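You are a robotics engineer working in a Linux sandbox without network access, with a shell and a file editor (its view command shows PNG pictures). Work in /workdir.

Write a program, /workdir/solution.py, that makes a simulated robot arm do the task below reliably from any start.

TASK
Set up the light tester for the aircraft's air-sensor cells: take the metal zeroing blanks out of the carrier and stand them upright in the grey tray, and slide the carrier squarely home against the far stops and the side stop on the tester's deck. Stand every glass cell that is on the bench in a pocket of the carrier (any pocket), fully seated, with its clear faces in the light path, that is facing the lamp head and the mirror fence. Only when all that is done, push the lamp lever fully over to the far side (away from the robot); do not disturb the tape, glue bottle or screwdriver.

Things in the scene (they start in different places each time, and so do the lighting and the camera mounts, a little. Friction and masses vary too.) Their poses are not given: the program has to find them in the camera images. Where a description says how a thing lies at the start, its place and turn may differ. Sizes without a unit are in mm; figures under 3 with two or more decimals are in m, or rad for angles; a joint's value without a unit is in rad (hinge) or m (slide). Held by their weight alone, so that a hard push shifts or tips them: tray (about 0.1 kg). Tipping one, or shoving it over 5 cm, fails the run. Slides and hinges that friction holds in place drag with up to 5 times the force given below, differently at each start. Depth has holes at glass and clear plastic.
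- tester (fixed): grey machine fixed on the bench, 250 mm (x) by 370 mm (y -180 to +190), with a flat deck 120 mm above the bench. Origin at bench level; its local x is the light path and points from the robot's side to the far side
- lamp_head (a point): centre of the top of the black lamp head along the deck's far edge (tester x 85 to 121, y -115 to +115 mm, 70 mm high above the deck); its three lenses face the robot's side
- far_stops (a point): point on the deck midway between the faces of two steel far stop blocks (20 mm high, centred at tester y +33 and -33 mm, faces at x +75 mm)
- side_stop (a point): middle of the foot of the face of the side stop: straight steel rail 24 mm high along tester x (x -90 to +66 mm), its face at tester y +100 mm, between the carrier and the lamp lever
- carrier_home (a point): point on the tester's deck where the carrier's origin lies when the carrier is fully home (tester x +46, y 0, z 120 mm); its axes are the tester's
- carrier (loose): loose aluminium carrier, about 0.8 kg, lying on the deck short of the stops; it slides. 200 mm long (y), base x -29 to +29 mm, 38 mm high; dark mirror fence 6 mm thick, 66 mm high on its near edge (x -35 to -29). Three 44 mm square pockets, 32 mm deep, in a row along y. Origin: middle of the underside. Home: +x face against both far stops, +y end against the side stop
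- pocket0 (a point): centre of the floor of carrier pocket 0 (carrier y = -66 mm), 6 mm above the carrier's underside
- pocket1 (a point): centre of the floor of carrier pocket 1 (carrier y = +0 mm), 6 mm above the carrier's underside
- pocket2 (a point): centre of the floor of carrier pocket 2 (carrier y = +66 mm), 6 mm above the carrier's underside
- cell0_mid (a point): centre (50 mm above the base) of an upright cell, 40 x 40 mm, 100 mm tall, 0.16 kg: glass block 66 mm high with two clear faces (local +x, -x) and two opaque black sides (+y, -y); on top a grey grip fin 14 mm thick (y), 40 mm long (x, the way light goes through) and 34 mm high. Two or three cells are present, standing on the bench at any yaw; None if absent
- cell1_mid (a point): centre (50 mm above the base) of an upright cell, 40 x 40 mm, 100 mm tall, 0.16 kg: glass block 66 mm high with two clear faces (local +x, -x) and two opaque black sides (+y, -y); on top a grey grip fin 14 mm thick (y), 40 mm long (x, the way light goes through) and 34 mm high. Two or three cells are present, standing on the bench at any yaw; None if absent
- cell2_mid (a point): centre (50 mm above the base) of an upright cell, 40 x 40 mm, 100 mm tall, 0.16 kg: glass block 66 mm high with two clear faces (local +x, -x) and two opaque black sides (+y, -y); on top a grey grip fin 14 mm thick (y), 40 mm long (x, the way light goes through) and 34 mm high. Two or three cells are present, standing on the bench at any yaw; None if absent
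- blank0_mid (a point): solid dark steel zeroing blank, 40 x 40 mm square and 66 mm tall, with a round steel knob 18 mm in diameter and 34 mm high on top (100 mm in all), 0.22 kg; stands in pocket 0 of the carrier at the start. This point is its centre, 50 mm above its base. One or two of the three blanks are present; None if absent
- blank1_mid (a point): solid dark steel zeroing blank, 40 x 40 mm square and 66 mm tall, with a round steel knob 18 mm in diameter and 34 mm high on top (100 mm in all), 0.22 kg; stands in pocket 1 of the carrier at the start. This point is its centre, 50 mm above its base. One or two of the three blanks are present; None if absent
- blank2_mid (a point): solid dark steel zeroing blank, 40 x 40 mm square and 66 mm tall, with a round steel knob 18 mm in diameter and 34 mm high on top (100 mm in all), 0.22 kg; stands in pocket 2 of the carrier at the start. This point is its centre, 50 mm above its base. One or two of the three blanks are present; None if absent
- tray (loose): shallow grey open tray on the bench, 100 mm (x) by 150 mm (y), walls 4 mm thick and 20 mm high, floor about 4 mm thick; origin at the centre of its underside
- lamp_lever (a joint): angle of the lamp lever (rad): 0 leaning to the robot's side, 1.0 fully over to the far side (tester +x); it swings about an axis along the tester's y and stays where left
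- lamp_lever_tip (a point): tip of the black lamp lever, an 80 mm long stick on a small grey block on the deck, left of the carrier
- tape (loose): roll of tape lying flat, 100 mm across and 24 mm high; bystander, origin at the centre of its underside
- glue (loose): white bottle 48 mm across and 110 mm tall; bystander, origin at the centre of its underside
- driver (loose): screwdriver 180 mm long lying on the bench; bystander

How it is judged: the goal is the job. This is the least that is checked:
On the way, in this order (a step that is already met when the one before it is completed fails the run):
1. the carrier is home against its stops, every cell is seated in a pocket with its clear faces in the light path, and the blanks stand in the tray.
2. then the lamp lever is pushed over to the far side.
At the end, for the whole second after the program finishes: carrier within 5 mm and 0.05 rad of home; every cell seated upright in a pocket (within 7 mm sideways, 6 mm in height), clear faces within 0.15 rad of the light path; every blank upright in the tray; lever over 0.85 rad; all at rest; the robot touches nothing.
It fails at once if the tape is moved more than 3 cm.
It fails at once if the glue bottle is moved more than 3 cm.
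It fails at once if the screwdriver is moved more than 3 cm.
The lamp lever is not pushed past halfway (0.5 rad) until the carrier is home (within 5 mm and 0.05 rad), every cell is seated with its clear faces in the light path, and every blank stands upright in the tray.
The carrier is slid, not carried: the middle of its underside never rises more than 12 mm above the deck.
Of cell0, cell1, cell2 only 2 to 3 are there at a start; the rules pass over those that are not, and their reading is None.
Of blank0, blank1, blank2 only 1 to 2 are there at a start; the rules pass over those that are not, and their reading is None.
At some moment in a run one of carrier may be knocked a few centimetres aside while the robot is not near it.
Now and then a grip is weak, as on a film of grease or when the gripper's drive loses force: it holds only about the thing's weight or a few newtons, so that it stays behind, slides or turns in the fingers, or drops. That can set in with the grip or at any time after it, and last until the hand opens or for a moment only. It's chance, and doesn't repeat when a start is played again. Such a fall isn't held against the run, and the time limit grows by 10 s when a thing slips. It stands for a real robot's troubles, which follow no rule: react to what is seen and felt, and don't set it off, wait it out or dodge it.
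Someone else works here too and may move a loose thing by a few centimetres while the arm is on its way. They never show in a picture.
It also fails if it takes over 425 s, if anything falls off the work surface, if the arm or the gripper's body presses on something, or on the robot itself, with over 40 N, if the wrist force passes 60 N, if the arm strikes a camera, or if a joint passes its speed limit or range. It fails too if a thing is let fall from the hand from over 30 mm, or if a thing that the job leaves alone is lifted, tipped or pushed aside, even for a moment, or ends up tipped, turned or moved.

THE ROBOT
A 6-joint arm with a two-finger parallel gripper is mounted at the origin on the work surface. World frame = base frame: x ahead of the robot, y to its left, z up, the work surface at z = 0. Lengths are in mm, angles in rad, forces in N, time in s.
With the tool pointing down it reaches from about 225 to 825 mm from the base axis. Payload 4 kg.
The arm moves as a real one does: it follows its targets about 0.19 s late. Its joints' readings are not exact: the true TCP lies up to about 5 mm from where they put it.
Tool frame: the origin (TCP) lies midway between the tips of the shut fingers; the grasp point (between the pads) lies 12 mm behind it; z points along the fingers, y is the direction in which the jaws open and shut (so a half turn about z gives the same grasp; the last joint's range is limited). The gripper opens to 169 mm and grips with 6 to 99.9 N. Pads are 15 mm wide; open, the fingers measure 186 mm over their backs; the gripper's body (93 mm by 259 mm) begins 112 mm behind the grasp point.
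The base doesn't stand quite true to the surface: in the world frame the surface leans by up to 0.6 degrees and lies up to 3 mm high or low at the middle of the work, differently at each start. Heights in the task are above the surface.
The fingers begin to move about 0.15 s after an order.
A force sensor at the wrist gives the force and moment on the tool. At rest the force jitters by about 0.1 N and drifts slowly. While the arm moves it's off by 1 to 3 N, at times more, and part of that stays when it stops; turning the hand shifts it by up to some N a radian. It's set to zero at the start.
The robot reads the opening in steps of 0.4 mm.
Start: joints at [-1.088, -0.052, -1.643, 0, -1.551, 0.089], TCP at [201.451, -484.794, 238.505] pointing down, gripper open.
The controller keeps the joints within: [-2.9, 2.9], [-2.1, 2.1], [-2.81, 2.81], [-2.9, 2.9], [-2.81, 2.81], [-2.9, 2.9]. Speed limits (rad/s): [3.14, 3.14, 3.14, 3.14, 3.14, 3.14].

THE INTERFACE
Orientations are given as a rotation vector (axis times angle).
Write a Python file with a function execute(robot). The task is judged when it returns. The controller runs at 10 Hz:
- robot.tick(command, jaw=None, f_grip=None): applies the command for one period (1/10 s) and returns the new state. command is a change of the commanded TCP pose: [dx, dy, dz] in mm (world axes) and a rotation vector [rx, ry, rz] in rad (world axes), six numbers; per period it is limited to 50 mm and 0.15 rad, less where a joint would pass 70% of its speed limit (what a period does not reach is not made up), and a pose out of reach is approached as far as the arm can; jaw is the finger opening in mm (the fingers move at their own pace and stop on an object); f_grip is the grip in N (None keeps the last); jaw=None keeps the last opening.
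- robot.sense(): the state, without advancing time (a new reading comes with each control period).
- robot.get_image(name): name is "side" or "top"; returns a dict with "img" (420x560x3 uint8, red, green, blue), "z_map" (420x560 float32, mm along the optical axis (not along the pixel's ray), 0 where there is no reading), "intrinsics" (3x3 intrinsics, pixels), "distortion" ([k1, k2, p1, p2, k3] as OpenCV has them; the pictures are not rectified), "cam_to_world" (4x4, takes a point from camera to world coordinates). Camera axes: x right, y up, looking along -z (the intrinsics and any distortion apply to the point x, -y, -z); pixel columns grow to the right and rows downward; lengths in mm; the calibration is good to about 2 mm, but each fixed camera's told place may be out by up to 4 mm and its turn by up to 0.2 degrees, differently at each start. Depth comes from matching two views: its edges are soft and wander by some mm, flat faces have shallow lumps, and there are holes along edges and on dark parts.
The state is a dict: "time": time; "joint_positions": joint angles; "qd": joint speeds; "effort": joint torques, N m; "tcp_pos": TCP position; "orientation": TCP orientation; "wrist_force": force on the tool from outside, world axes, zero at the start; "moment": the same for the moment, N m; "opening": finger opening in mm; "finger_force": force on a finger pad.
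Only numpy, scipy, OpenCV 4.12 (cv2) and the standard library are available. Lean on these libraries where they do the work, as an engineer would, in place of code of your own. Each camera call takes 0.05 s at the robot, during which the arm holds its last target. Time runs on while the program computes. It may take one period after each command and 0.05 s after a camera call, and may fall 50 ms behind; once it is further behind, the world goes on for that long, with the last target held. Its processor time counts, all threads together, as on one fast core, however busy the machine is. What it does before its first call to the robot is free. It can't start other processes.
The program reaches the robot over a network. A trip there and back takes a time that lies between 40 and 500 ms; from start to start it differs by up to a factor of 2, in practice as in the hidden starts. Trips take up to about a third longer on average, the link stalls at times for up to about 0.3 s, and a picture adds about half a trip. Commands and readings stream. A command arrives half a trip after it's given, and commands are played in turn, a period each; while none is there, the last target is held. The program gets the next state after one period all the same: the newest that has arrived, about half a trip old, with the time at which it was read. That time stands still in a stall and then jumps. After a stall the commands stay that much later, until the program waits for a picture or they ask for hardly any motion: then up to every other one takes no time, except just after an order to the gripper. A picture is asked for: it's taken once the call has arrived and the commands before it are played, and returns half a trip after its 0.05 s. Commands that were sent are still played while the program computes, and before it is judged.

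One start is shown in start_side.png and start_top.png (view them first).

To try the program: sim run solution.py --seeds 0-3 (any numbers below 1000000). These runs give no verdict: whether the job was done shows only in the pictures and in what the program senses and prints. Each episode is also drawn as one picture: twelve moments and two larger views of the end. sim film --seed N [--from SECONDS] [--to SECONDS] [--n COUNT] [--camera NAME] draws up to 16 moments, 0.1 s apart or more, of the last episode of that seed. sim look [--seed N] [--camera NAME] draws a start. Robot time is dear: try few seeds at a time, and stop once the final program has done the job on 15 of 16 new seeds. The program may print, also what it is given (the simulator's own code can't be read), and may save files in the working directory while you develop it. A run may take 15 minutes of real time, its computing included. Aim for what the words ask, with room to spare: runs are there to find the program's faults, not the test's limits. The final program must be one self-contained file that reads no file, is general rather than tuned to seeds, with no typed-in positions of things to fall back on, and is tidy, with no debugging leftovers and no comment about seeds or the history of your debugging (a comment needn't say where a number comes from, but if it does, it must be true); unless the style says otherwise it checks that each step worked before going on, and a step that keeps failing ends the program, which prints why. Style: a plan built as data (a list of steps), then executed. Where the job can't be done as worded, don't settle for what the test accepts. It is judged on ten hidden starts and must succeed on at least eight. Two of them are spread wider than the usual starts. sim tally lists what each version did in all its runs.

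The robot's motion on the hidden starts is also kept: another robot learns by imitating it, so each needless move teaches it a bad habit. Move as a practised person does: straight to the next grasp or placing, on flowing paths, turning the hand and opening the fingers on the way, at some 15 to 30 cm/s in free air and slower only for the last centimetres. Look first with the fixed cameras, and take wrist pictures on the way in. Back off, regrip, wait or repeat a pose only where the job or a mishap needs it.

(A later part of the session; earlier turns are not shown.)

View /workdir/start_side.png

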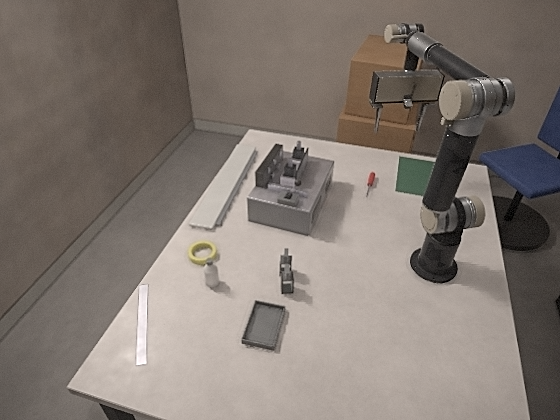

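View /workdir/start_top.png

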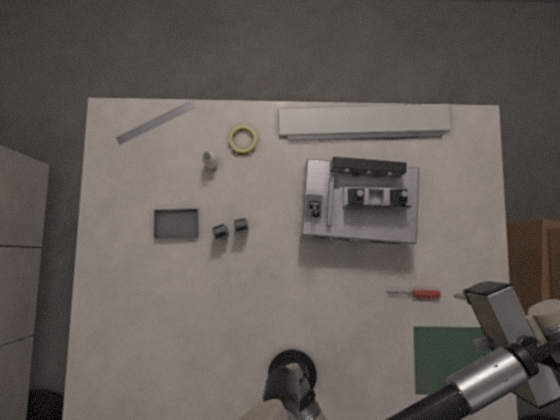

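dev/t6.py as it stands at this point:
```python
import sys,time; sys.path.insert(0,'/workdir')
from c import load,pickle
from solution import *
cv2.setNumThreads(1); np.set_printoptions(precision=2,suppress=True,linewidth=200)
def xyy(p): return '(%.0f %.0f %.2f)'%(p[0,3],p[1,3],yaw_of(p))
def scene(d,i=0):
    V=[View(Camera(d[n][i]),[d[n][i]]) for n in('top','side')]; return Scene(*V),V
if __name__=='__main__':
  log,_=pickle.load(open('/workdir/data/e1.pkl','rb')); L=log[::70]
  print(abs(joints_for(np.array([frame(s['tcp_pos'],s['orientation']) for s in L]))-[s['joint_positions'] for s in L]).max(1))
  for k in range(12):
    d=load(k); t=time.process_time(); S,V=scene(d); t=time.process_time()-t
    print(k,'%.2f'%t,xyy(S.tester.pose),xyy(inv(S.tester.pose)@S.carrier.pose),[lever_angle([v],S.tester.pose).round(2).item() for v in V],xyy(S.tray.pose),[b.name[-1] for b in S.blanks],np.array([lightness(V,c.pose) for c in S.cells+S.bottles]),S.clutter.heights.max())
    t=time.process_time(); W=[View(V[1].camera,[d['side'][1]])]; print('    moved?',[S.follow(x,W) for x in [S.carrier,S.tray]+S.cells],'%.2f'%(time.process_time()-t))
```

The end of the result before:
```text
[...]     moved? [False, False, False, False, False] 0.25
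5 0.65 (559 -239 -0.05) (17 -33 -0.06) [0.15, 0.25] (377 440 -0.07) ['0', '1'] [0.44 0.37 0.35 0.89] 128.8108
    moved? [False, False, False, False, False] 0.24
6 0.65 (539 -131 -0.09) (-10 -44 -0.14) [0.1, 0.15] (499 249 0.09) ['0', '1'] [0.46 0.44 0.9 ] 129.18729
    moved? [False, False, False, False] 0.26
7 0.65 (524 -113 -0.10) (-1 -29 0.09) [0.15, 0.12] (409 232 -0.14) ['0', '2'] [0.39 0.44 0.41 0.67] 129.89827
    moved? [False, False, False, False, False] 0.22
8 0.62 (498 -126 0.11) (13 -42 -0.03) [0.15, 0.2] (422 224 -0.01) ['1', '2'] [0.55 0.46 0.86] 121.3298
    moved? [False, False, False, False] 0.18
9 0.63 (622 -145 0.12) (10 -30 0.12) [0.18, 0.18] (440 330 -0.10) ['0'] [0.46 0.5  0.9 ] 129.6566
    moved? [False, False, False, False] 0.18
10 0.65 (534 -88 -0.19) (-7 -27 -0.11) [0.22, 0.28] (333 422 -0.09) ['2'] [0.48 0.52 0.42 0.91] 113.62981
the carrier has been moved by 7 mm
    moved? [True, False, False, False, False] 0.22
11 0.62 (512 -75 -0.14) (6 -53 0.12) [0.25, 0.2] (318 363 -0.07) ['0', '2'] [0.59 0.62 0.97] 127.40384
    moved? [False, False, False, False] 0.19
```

```bash
cd /workdir; sim run dev/run.py --seeds 0
```

```text
seed 0: stopped at 13.36 s: the force at the wrist passed 60 N (13.36 s, 0.41 s of it while the program computed)
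  peaks (forces smoothed over 0.04 s; joint_speed as a share of its limit): {'wrist_N': 60.85, 'joint_speed': 0.27}
  printed:
      1.0 s: slide the carrier home
       correct [ 2.5  -2.25 -0.25]
       correct [-4.06  0.8  -0.  ]
       correct [1.17 5.9  0.  ]
     12.0 s: stand the blank 1 in the tray
    rec 36973
seed 0 drawn, picture: /workdir/pics/film_14_0.png
1 run
```

```bash
cd /workdir/dev; cat > lg.py <<'E'
from t6 import *
log,pics,EV=pickle.load(open('/workdir/data/r%s.pkl'%sys.argv[1],'rb'))
t0,t1=map(float,sys.argv[2:4]); st=int(sys.argv[4]) if len(sys.argv)>4 else 1
np.set_printoptions(precision=1)
T=pics[2]['things']['tester']; M=inv(pics[2]['tw']@T)
for i,s in enumerate(log):
    if t0<=s['time']<=t1:
        for j,e in EV:
            if j==i: print('>>',e)
        if any(p['i']==i for p in pics): print('>> pic')
        if i%st==0: print('%.1f'%s['time'],(M@s['cmd'])[:3,3],point(M,s['tcp_pos']),M[:3,:3]@s['wrist_force'],M[:3,:3]@s['moment']*100,'%.1f %.0f'%(s['opening'],s['finger_force']))
E
python3 lg.py 36973 3 14
```

View /workdir/pics/film_14_0.png

```text
3.0 [-43.2 -34.1 210. ] [-67.  -86.8 214.2] [-2.6 -2.   1.4] [-1.2  7.   1.7] 103.9 0
3.1 [-43.  -33.7 210. ] [-57.  -64.4 212.5] [-2.7 -0.2 -0.3] [4.7 7.8 1.7] 103.9 0
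3.2 [-43.  -33.7 210. ] [-50.4 -48.2 211.3] [-2.4 -1.   0. ] [9.5 5.5 3.9] 103.9 0
3.3 [-43.  -33.7 210. ] [-47.  -40.  210.7] [-2.2 -1.3 -0.3] [1.7 6.8 3.2] 103.9 0
3.4 [-43.  -33.7 210. ] [-45.5 -36.9 210.5] [-3.  -1.5  0. ] [-3.1  8.4  2.6] 103.9 0
3.5 [-43.  -33.7 210. ] [-44.8 -36.1 210.3] [-3.  -1.6 -0.2] [-4.3  9.2  2.8] 103.9 0
3.6 [-43.  -33.7 210. ] [-44.6 -35.9 210.3] [-3.2 -1.7 -0.1] [-5.8 10.6  3.1] 103.9 0
3.7 [-43.  -33.7 210. ] [-44.4 -35.9 210.2] [-3.4 -1.8 -0.1] [-5.7 10.   2.4] 103.9 0
>>    correct [ 2.5  -2.25 -0.25]
>> pic
4.3 [-44.4 -35.9 210.2] [-44.3 -35.5 210.2] [-3.1 -1.7  0.1] [-6.5 10.2  3.2] 103.9 0
4.4 [-44.4 -35.9 209.7] [-44.3 -35.5 210.2] [-3.1 -1.8 -0.1] [-6.8  9.9  2.5] 103.9 0
4.5 [-44.5 -35.7 205.7] [-44.3 -35.5 210.2] [-3.2 -1.5 -0.1] [-6.8 10.   3.2] 103.9 0
4.6 [-44.7 -35.2 195.7] [-44.3 -35.4 210.2] [-3.2 -1.7 -0.1] [-5.9 11.1  2.7] 103.9 0
4.7 [-44.9 -34.5 182.3] [-44.1 -35.4 210.1] [-3.2 -1.7  0.5] [-5.7 10.5  2.1] 103.9 0
4.8 [-45.2 -33.8 168.3] [-43.3 -35.2 206.2] [-3.1 -2.3  1.1] [-7.7  7.6  2. ] 103.9 0
4.9 [-45.4 -33.  154.4] [-43.6 -34.7 196.8] [-2.8 -2.2  0.5] [-7.3  9.2  2.4] 103.9 0
5.0 [-44.5 -32.3 142.2] [-44.4 -34.1 184.2] [-2.9 -2.1  0.2] [-6.4  9.9  2.2] 103.9 0
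5.1 [-40.2 -31.5 135.1] [-44.8 -33.4 170.5] [-2.9 -2.2 -0.7] [-6.7  9.8  3.2] 103.9 0
5.2 [-32.4 -30.7 133.3] [-44.9 -32.7 157.1] [-3.3 -2.9 -0.7] [-6.9 11.5  2.2] 103.9 0
5.3 [-23.5 -29.8 133.3] [-43.5 -31.9 145.9] [-3.3 -2.3 -0.8] [-7.3 12.9  2.5] 103.9 0
5.4 [-15.1 -29.  133.3] [-39.2 -31.2 137.6] [-3.  -1.5 -0.2] [-6.7  8.   3.1] 103.9 0
5.5 [ -9.5 -28.4 133.3] [-34.1 -30.4 133. ] [-3.6 -2.1 -0.6] [-6.7 12.4  2.6] 103.9 0
5.6 [ -7.5 -28.2 133.3] [-27.  -29.5 132.4] [-8.  -0.8  2.9] [  5.9 100.    2.4] 103.9 2
5.7 [ -7.4 -28.2 133.3] [-18.5 -28.9 132.4] [-3.6 -1.5 -0.3] [-4.  37.1  2.1] 103.9 1
5.8 [ -7.3 -28.2 133.3] [-12.6 -28.3 132.4] [-3.9 -1.8 -1.2] [-8.1 38.6  2.9] 103.9 1
5.9 [ -6.4 -27.9 133.3] [ -9.5 -28.  132.6] [-4.2 -1.8 -1.2] [-8.1 44.9  2.1] 103.9 1
6.0 [ -5.1 -27.6 133.3] [ -8.4 -27.8 132.8] [-4.5 -1.7 -1.4] [-9.6 51.9  3.3] 103.9 1
6.1 [ -4.5 -27.4 133.3] [ -7.6 -27.7 132.9] [-4.8 -1.5 -1.8] [-12.3  57.6   2.6] 103.9 1
6.2 [ -4.4 -27.4 133.3] [ -6.5 -27.4 133.1] [-4.9 -1.6 -1.4] [-12.1  54.9   5.8] 103.9 1
6.3 [ -4.4 -27.4 133.3] [ -5.4 -27.1 133.2] [-4.7 -1.7 -1.5] [-12.9  53.3   5.2] 103.9 1
6.4 [ -4.4 -27.4 133.3] [ -4.7 -26.9 133.2] [-4.3 -1.4 -1.8] [-10.4  50.9   6.7] 103.9 1
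6.5 [ -4.4 -27.4 133.3] [ -4.4 -26.8 133.2] [-4.6 -1.2 -1.4] [-8.9 50.9  8.2] 103.9 1
6.6 [ -4.4 -27.4 133.3] [ -4.3 -26.8 133.2] [-4.5 -1.3 -1.6] [-5.4 50.2  9.1] 103.9 1
6.7 [ -4.4 -27.4 133.3] [ -4.2 -26.8 133.2] [-4.5 -1.1 -1.4] [-6.  49.   8.7] 103.9 1
6.8 [ -3.2 -27.4 133.3] [ -4.2 -26.8 133.3] [-4.4 -1.2 -1.4] [-5.  48.6  9.4] 103.9 1
6.9 [ -2.  -27.4 133.3] [ -4.2 -26.8 133.3] [-4.6 -1.3 -1.4] [-5.8 51.5 11.4] 103.9 1
7.0 [ -0.8 -27.4 133.3] [ -3.8 -26.8 133.3] [-5.  -1.4 -0.9] [-10.   60.1   1.4] 103.9 1
7.1 [  0.4 -27.4 133.3] [ -3.  -26.7 133.3] [-4.8 -1.4 -1.1] [-10.3  60.4   2. ] 103.9 1
7.2 [  1.6 -27.4 133.3] [ -2.1 -26.7 133.2] [-5.1 -1.3 -0.9] [-10.8  59.5   2. ] 103.9 1
7.3 [  2.8 -27.4 133.3] [ -0.9 -26.6 133.3] [-4.9 -1.4 -1.1] [-10.2  60.6   2. ] 103.9 1
7.4 [  3.9 -27.4 133.3] [  0.4 -26.6 133.2] [-4.5 -1.5 -1. ] [-13.5  58.1  -0. ] 103.9 1
7.5 [  5.1 -27.4 133.3] [  1.6 -26.5 133.2] [-4.7 -1.6 -1. ] [-13.4  56.9   0.2] 103.9 1
7.6 [  6.3 -27.4 133.3] [  2.8 -26.5 133.2] [-4.7 -1.4 -0.9] [-12.9  57.7   0.3] 103.9 1
7.7 [  7.5 -27.4 133.3] [  3.9 -26.5 133.2] [-4.9 -1.3 -0.7] [-7.8 60.   1.7] 103.9 1
7.8 [  8.7 -27.4 133.3] [  4.9 -26.5 133.2] [-9.3 -0.3  2.2] [  6.3 168.8   1.1] 103.9 3
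7.9 [  9.9 -27.4 133.3] [  4.9 -26.5 133.2] [-13.    0.5   4.1] [ 22.2 232.4  -2.3] 103.9 5
8.0 [ 10.9 -27.4 133.3] [  4.8 -26.5 133.2] [-16.6   0.6   6.1] [ 37.2 303.9  -4.9] 103.9 7
8.1 [ 10.9 -27.4 133.3] [  4.7 -26.6 133.3] [-19.8   1.3   8.2] [ 50.  375.8  -7.2] 103.9 9
>>    correct [-4.06  0.8  -0.  ]
8.2 [ 10.9 -27.4 133.3] [  4.7 -26.6 133.3] [-23.1   1.5  10.3] [ 62.8 443.1  -8. ] 103.9 10
8.3 [ 10.6 -27.4 133.3] [  4.6 -26.6 133.3] [-24.7   1.5  11.2] [ 68.8 481.2  -8. ] 103.9 11
8.4 [  8.3 -27.4 133.3] [  4.6 -26.6 133.4] [-25.4   1.5  11.4] [ 70.7 494.5  -9.3] 103.9 11
8.5 [  3.4 -28.7 133.3] [  4.6 -26.6 133.4] [-25.5   1.4  11.7] [ 71.6 494.2  -9. ] 103.9 11
8.6 [ -0.8 -34.8 133.3] [  4.7 -26.6 133.5] [-23.3   1.4   7.8] [ 65.5 449.  -11.5] 103.9 10
8.7 [ -2.2 -46.5 133.3] [  4.9 -26.6 133.6] [-13.6   2.2   0.8] [ 59.2 245.3   0. ] 103.9 5
8.8 [ -2.3 -60.3 133.3] [  4.7 -28.7 133.5] [-4.1  0.8 -1.8] [29.8 53.5  8.2] 103.9 1
8.9 [ -2.1 -74.  133.3] [  4.3 -35.  134.5] [-2.8 -0.8 -0.3] [0.4 7.8 2.4] 103.9 0
9.0 [ -0.3 -84.8 133.3] [  1.8 -45.4 134.3] [-2.7 -1.6  0.6] [-2.6  8.7  2.2] 103.9 0
9.1 [  4.5 -89.8 133.3] [  0.3 -58.2 134.1] [-2.7 -1.8  0.6] [-5.7  8.   2.1] 103.9 0
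9.2 [ 10.7 -90.1 133.3] [ -1.3 -70.9 133.1] [-3.3 -1.7 -0.4] [-7.  14.2  3.3] 103.9 0
9.3 [ 15.  -88.3 133.3] [ -0.4 -82.6 132.6] [-3.7 -4.8  0.4] [-40.1  19.1   1.3] 103.9 0
9.4 [ 16.9 -85.4 133.3] [  3.4 -88.4 132.7] [-3.2 -2.3  0.2] [-12.1  10.4   2.9] 103.9 0
9.5 [ 17.6 -83.4 133.3] [  8.4 -90.4 132.7] [-3.3 -2.5  0.4] [-11.1   9.    3.4] 103.9 0
9.6 [ 17.8 -82.9 133.3] [ 12.7 -90.4 132.7] [-2.9 -2.7 -0.2] [-13.7  10.2   3.7] 103.9 0
9.7 [ 17.8 -82.9 133.3] [ 15.6 -88.6 132.8] [-2.9 -2.7  0.4] [-8.8  8.8  3.1] 103.9 0
9.8 [ 17.8 -82.6 133.3] [ 17.4 -86.1 133.1] [-3.1 -2.4  0.1] [-10.1   8.7   2.6] 103.9 0
9.9 [ 17.8 -80.6 133.3] [ 17.9 -83.8 133.1] [-3.2 -2.9 -0.1] [-30.   16.7   3.7] 103.9 1
10.0 [ 17.8 -75.6 133.3] [ 17.8 -84.  133.2] [-3.5 -2.5  0.1] [-10.4   9.7   2.5] 103.9 0
10.1 [ 17.8 -68.9 133.3] [ 17.7 -83.2 133.2] [-3.6 -5.1  0. ] [-77.1  15.6  -3.4] 103.9 1
10.2 [ 17.8 -62.1 133.3] [ 17.6 -80.7 133.2] [-3.5 -4.8  0.5] [-75.9  14.5  -3.6] 103.9 1
10.3 [ 17.8 -57.1 133.3] [ 17.7 -76.1 133.3] [-4.7 -5.5  0.5] [-75.5  30.   -4.5] 103.9 1
10.4 [ 17.8 -55.  133.3] [ 18.1 -69.6 133.4] [-5.1 -4.4 -1. ] [-57.1  61.1   2.8] 103.9 2
10.5 [ 17.8 -54.7 133.3] [ 17.9 -63.4 133.4] [-4.  -4.1 -0.8] [-58.2  38.8  -2. ] 103.9 1
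10.6 [ 17.8 -54.7 133.3] [ 17.8 -58.  133.4] [-3.8 -3.7 -0.8] [-43.9  25.9  -1.1] 103.9 1
10.7 [ 17.8 -53.5 133.3] [ 17.8 -56.3 133.4] [-3.4 -6.  -1.7] [-92.   25.8  -4.6] 103.9 2
10.8 [ 17.8 -52.3 133.3] [ 17.8 -56.3 133.3] [-3.6 -6.4 -2.2] [-93.6  23.   -6. ] 103.9 2
10.9 [ 17.8 -51.1 133.3] [ 17.8 -56.3 133.2] [-3.4 -6.4 -3. ] [-95.5  22.4  -5. ] 103.9 2
11.0 [ 17.8 -49.9 133.3] [ 17.6 -56.  133.2] [ -4.1 -11.3  -2.9] [-215.6   39.6  -18.4] 104.2 4
11.1 [ 17.8 -49.7 133.3] [ 17.5 -55.9 133.1] [ -4.6 -12.8  -3.5] [-256.5   48.2  -23.5] 104.2 5
11.2 [ 17.8 -49.7 133.3] [ 17.3 -55.8 133. ] [ -4.8 -14.8  -3.8] [-304.8   56.5  -28.9] 104.2 6
11.3 [ 17.8 -49.7 133.3] [ 17.2 -55.8 133. ] [ -5.2 -15.9  -3.8] [-329.3   60.8  -32.1] 104.2 7
>>    correct [1.17 5.9  0.  ]
11.4 [ 17.8 -49.7 133.3] [ 17.2 -55.7 133. ] [ -5.1 -16.4  -3.9] [-338.6   62.1  -32.8] 104.2 7
11.5 [ 17.8 -49.9 133.3] [ 17.2 -55.7 133. ] [ -5.  -16.3  -3.9] [-339.2   63.6  -33.1] 104.2 7
11.6 [ 17.1 -51.6 133.3] [ 17.1 -55.7 133. ] [ -5.1 -16.3  -3.7] [-338.9   62.9  -31.6] 104.2 7
11.7 [ 15.5 -55.4 133.3] [ 17.1 -55.7 133. ] [ -5.1 -16.5  -3.8] [-337.7   62.1  -32.4] 104.2 7
11.8 [ 13.8 -59.5 133.3] [ 17.  -55.7 133. ] [ -4.8 -15.9  -3.6] [-330.8   60.5  -33.8] 104.2 7
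11.9 [ 13.  -61.4 133.2] [ 16.5 -55.9 133. ] [ -4.  -10.2  -3.3] [-186.1   35.7  -16. ] 104.2 4
12.0 [ 12.8 -61.8 133.2] [ 15.7 -55.9 133.2] [-2.8 -6.  -1.9] [-90.2  11.2  -4.7] 104.2 2
>>  12.0 s: stand the blank 1 in the tray
12.1 [ 12.8 -61.8 133.3] [ 15.4 -56.  133.4] [-2.9 -3.5 -0.5] [-35.6   8.8   2.7] 103.9 0
12.2 [ 12.8 -61.8 133.9] [ 14.7 -57.  133.6] [-3.  -2.4 -0.1] [-10.7   9.8   3.2] 103.9 0
12.3 [ 12.8 -61.8 139.2] [ 13.8 -58.  133.5] [-3.3 -2.1 -0.2] [-9.8 10.9  2.8] 103.9 0
12.4 [ 12.8 -61.8 152.1] [ 13.5 -58.9 133.5] [-3.3 -2.  -0.2] [-8.3  9.5  3.9] 103.1 0
12.5 [ 12.8 -61.8 169.6] [ 13.  -64.9 134.2] [ -4.1 -15.6  -3.7] [-317.5   12.3  -26. ] 84.8 6
12.6 [ 12.9 -61.6 188. ] [  8.2 -72.1 138.6] [ -6.8 -23.4  -8.6] [-580.6   90.1   61. ] 69.7 28
12.7 [ 14.2 -59.4 207.6] [  7.  -74.5 148.3] [ -8.3 -27.3  -8.2] [-682.   133.1   66.8] 63.9 29
12.8 [ 18.9 -51.7 228.3] [  7.1 -75.8 163.9] [ -9.3 -26.3  -5.4] [-684.   161.6   50.3] 57.3 29
12.9 [ 27.9 -36.6 243.8] [  8.1 -75.2 182.2] [ -9.1 -21.1  -2.9] [-515.8  146.8   59.1] 51.7 28
13.0 [ 38.6 -18.7 249.7] [ 10.9 -71.3 201.8] [ -6.6 -18.8  -2.2] [-444.   104.2   46.3] 48.8 17
13.1 [ 45.5  -7.3 250.3] [ 17.4 -62.3 224.2] [ -6.5 -19.4   2.8] [-495.9  112.    58.3] 48.4 16
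13.2 [ 47.2  -4.4 250.3] [ 24.3 -52.8 240.2] [-15.  -29.5  10.8] [-811.2  331.   120.8] 48.4 29
```

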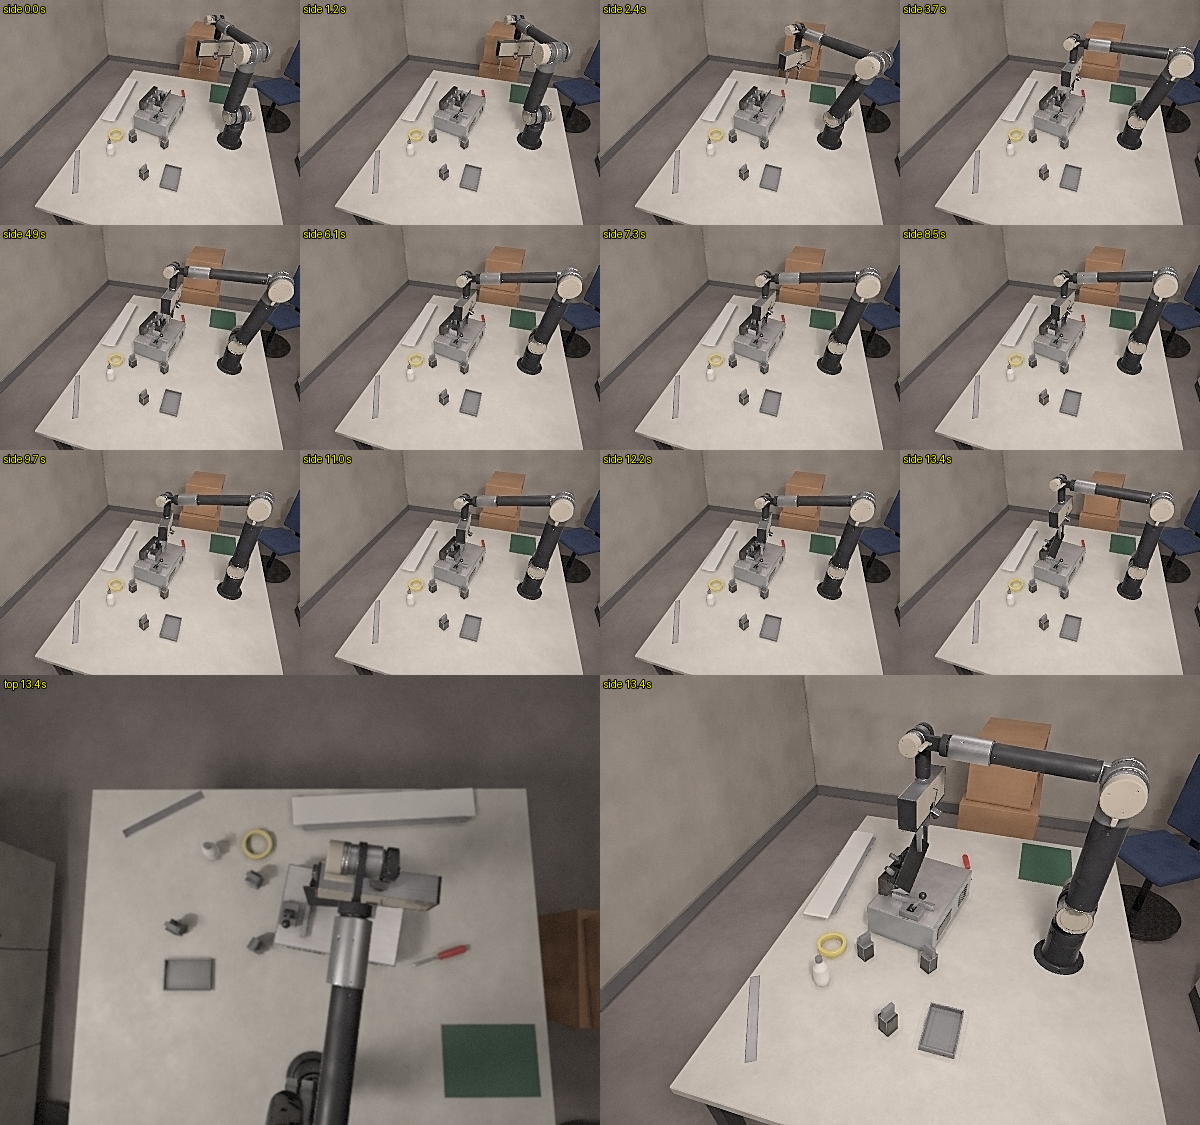

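```bash
cd /workdir/dev; cat mini.py > e2.py; cat >> e2.py <<'E'
def execute(r):
    a=A(r); a.go([480,0,420],down(0),jaw=50,f_grip=20); a.go([400,480,480],down(.9))
    f=r.get_image('side'); T=f['cam_to_world']; view=-T[:3,2]; P=T[:3,3]+view*470+T[:3,0]*-70
    z=-T[:3,0]; up=T[:3,1]
    from_=lambda x:Ro.from_matrix(np.c_[x,np.cross(z,x),z])
    a.go(P,from_(up),v=120); a.wait(8); a.pic('a'); print(a.s['joint_positions'])
    a.go(P,from_(-view)); a.wait(8); a.pic('b'); print(a.s['joint_positions']); a.wait(8,jaw=0); a.pic('c')
    a.save('e2.pkl')
E
cat > chk.py <<'E'
from t6 import *
T=load(0)['side'][0]['cam_to_world']; view=-T[:3,2]; P=T[:3,3]+view*470+T[:3,0]*-70; z=-T[:3,0]; up=T[:3,1]
def F(x): M=np.eye(4); M[:3]=np.c_[x,np.cross(z,x),z,P]; return M
print(joints_for(between(flat(400,480,480,.9)@DOWN,F(up),np.linspace(0,1,6))));print(joints_for(between(F(up),F(-view),np.linspace(0,1,4))))
E
python3 chk.py
```

```text
[[ 0.95  0.36 -0.72 -0.   -2.06  0.05]
 [ 1.03  0.17 -0.88 -0.06 -1.77  0.32]
 [ 1.18  0.02 -1.05 -0.27 -1.46  0.65]
 [ 1.36 -0.03 -1.18 -0.64 -1.25  1.1 ]
 [ 1.51  0.06 -1.19 -1.1  -1.2   1.6 ]
 [ 1.57  0.31 -1.   -1.49 -1.31  2.  ]]
[[ 1.57  0.31 -1.   -1.49 -1.31  2.  ]
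 [ 1.57  0.31 -1.   -1.49 -1.31  1.47]
 [ 1.57  0.31 -1.   -1.49 -1.31  0.95]
 [ 1.57  0.31 -1.   -1.49 -1.31  0.43]]
```

```bash
cd /workdir; sim run dev/e2.py --seeds 0; cd dev; cat > v8.py <<'E'
from t6 import *
log,pics=pickle.load(open('/workdir/data/e2.pkl','rb')); ims=[]
for k in 'abc':
    f=pics[k]['side']; s=pics[k]['s']; cam=Camera(f); P=frame(s['tcp_pos'],s['orientation'])
    a,z=np.meshgrid(np.arange(-50,50,.2),np.arange(-160,15,.2)); pts=np.stack([a*(k=='a'),a*(k!='a'),z],-1).reshape(-1,3)
    eye=point(inv(P),cam.pose[:3,3]); j=1 if k=='a' else 0; pts[:,j]=np.sign(eye[j])*(33.5 if k=='a' else 7.5)
    u,v,_=cam.project(pts,P); im=sample(f['img'],u.reshape(a.shape),v.reshape(a.shape),cv2.INTER_CUBIC)[:,:,::-1].copy()
    for t in range(0,875,50): cv2.line(im,(0,t),(15,t),(0,0,255))
    for t in range(0,500,50): cv2.line(im,(t,860),(t,875),(0,0,255))
    ims.append(im)
cv2.imwrite('../pics/a.png',np.hstack(ims))
E
python3 v8.py
```

View /workdir/pics/a.png

```text
seed 0: ran (17.57 s)
  peaks (forces smoothed over 0.04 s; joint_speed as a share of its limit): {'wrist_N': 1.39, 'joint_speed': 0.37}
  printed:
    [ 1.50381091  0.30795623 -1.10694149 -1.50090625 -1.23405999  2.09778708]
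    [ 1.50183389  0.30363596 -1.11563378 -1.50649415 -1.22902263  0.53226021]
seed 0 drawn, picture: /workdir/pics/film_15_0.png
1 run
```

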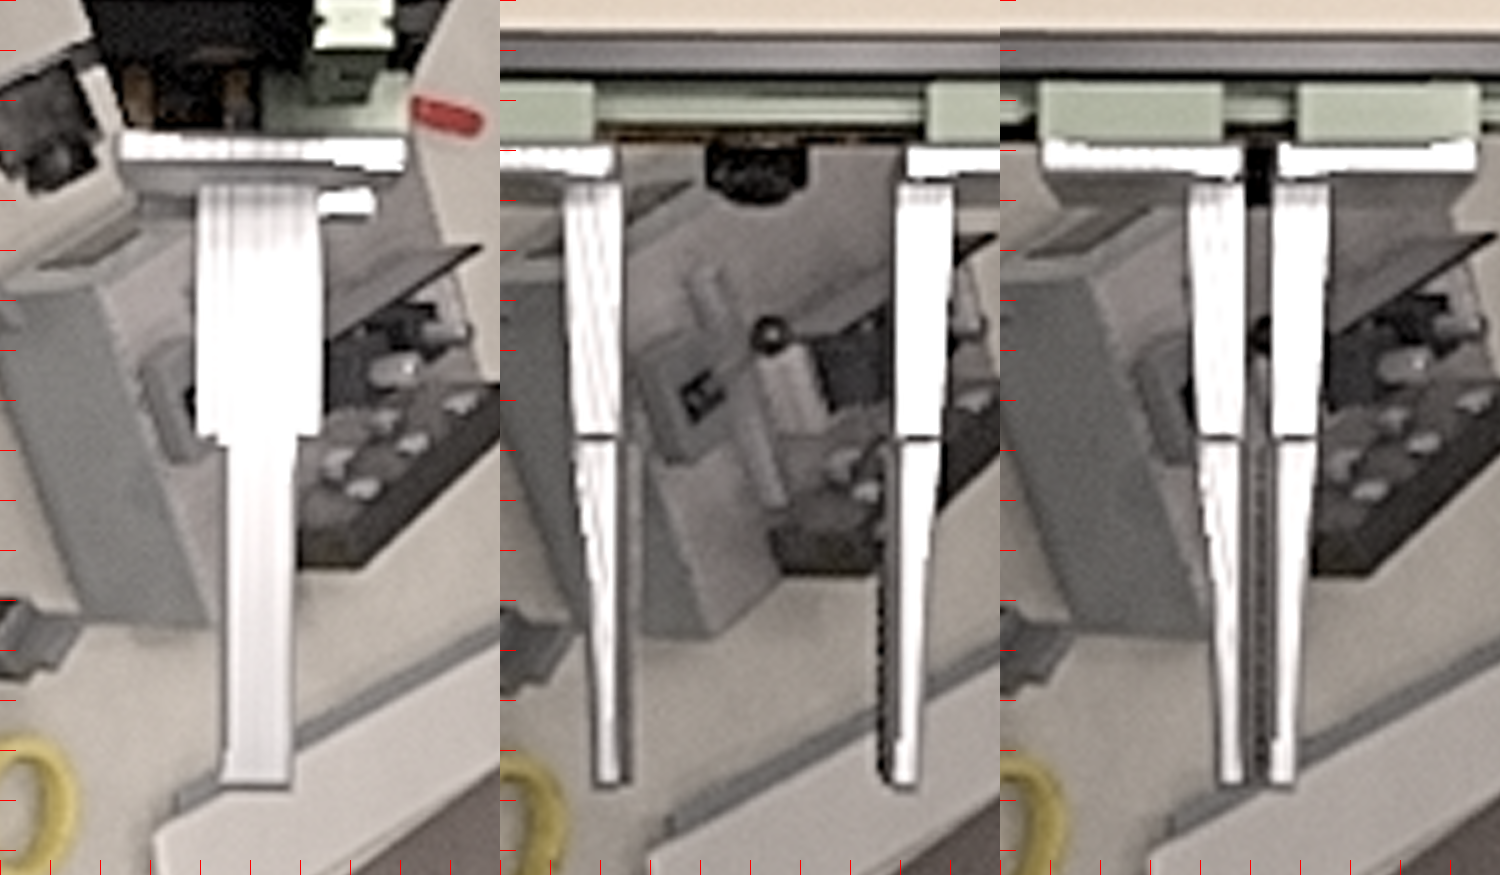

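```bash
cd /workdir/dev; cat > dr.py <<'E'
from t6 import *
def draw(v,items,c,w,s=6):
    u0,v0,_=v.camera.project([c]); u0=int(u0[0]-w/2); v0=max(int(v0[0]-w/2),0)
    g=v.grey[v0:v0+w,u0:u0+w]; im=cv2.cvtColor(cv2.resize(np.clip(g*250/np.percentile(g,99),0,255).astype(np.uint8),None,fx=s,fy=s,interpolation=cv2.INTER_CUBIC),cv2.COLOR_GRAY2BGR)
    for sh,p,*col in items:
        e=v.edges(sh,p).reshape(-1,3)
        if not len(e): continue
        u,vv,_=v.camera.project(e,p)
        for a,b in zip(u,vv): cv2.circle(im,(int((a-u0+.5)*s),int((b-v0+.5)*s)),1,col[0] if col else (0,0,255),-1)
    return im
def rload(k): return pickle.load(open('/workdir/data/r%s.pkl'%k,'rb'))
def view(e):
    c=Camera(e['f']); c.pose=e['cam']; return View(c,[e['f']])
def tool(e): return inv(e['tw'])@frame(e['s']['tcp_pos'],e['s']['orientation'])
E
cat > v9.py <<'E'
from dr import *
log,pics,EV=rload('36973'); e=pics[2]; v=view(e); H=tool(e); T=e['things']['tester']
p,_=refine(HAND_BODY,[v],H,(2.5,2.5,2.5,0,0,0),4)
for S,q in((HAND_BODY,p),(TESTER,T)):
    f=v.faces(S,q); g=v.depth_gap(f,q)[0]
    for ax in range(3):
        for val in np.unique(np.r_[S.lo[:,ax],S.hi[:,ax]]):
            m=(f[:,ax]==val)&(abs(g)<25)
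            if m.sum()>8: print(ax,val,m.sum(),np.median(g[m]).round(1))
    print()
cv2.imwrite('../pics/a.png',draw(v,[(HAND_BODY,p),(TESTER,T),(CARRIER,e['things']['carrier'],(0,255,0))],H[:3,3]+[0,0,40],220,7))
E
python3 v9.py
```

View /workdir/pics/a.png

```text
1 -129.5 34 -2.2
2 -245.0 55 -0.3

0 85.0 28 7.6
1 190.0 48 4.0
2 120.0 76 0.8
2 190.0 18 3.8
```

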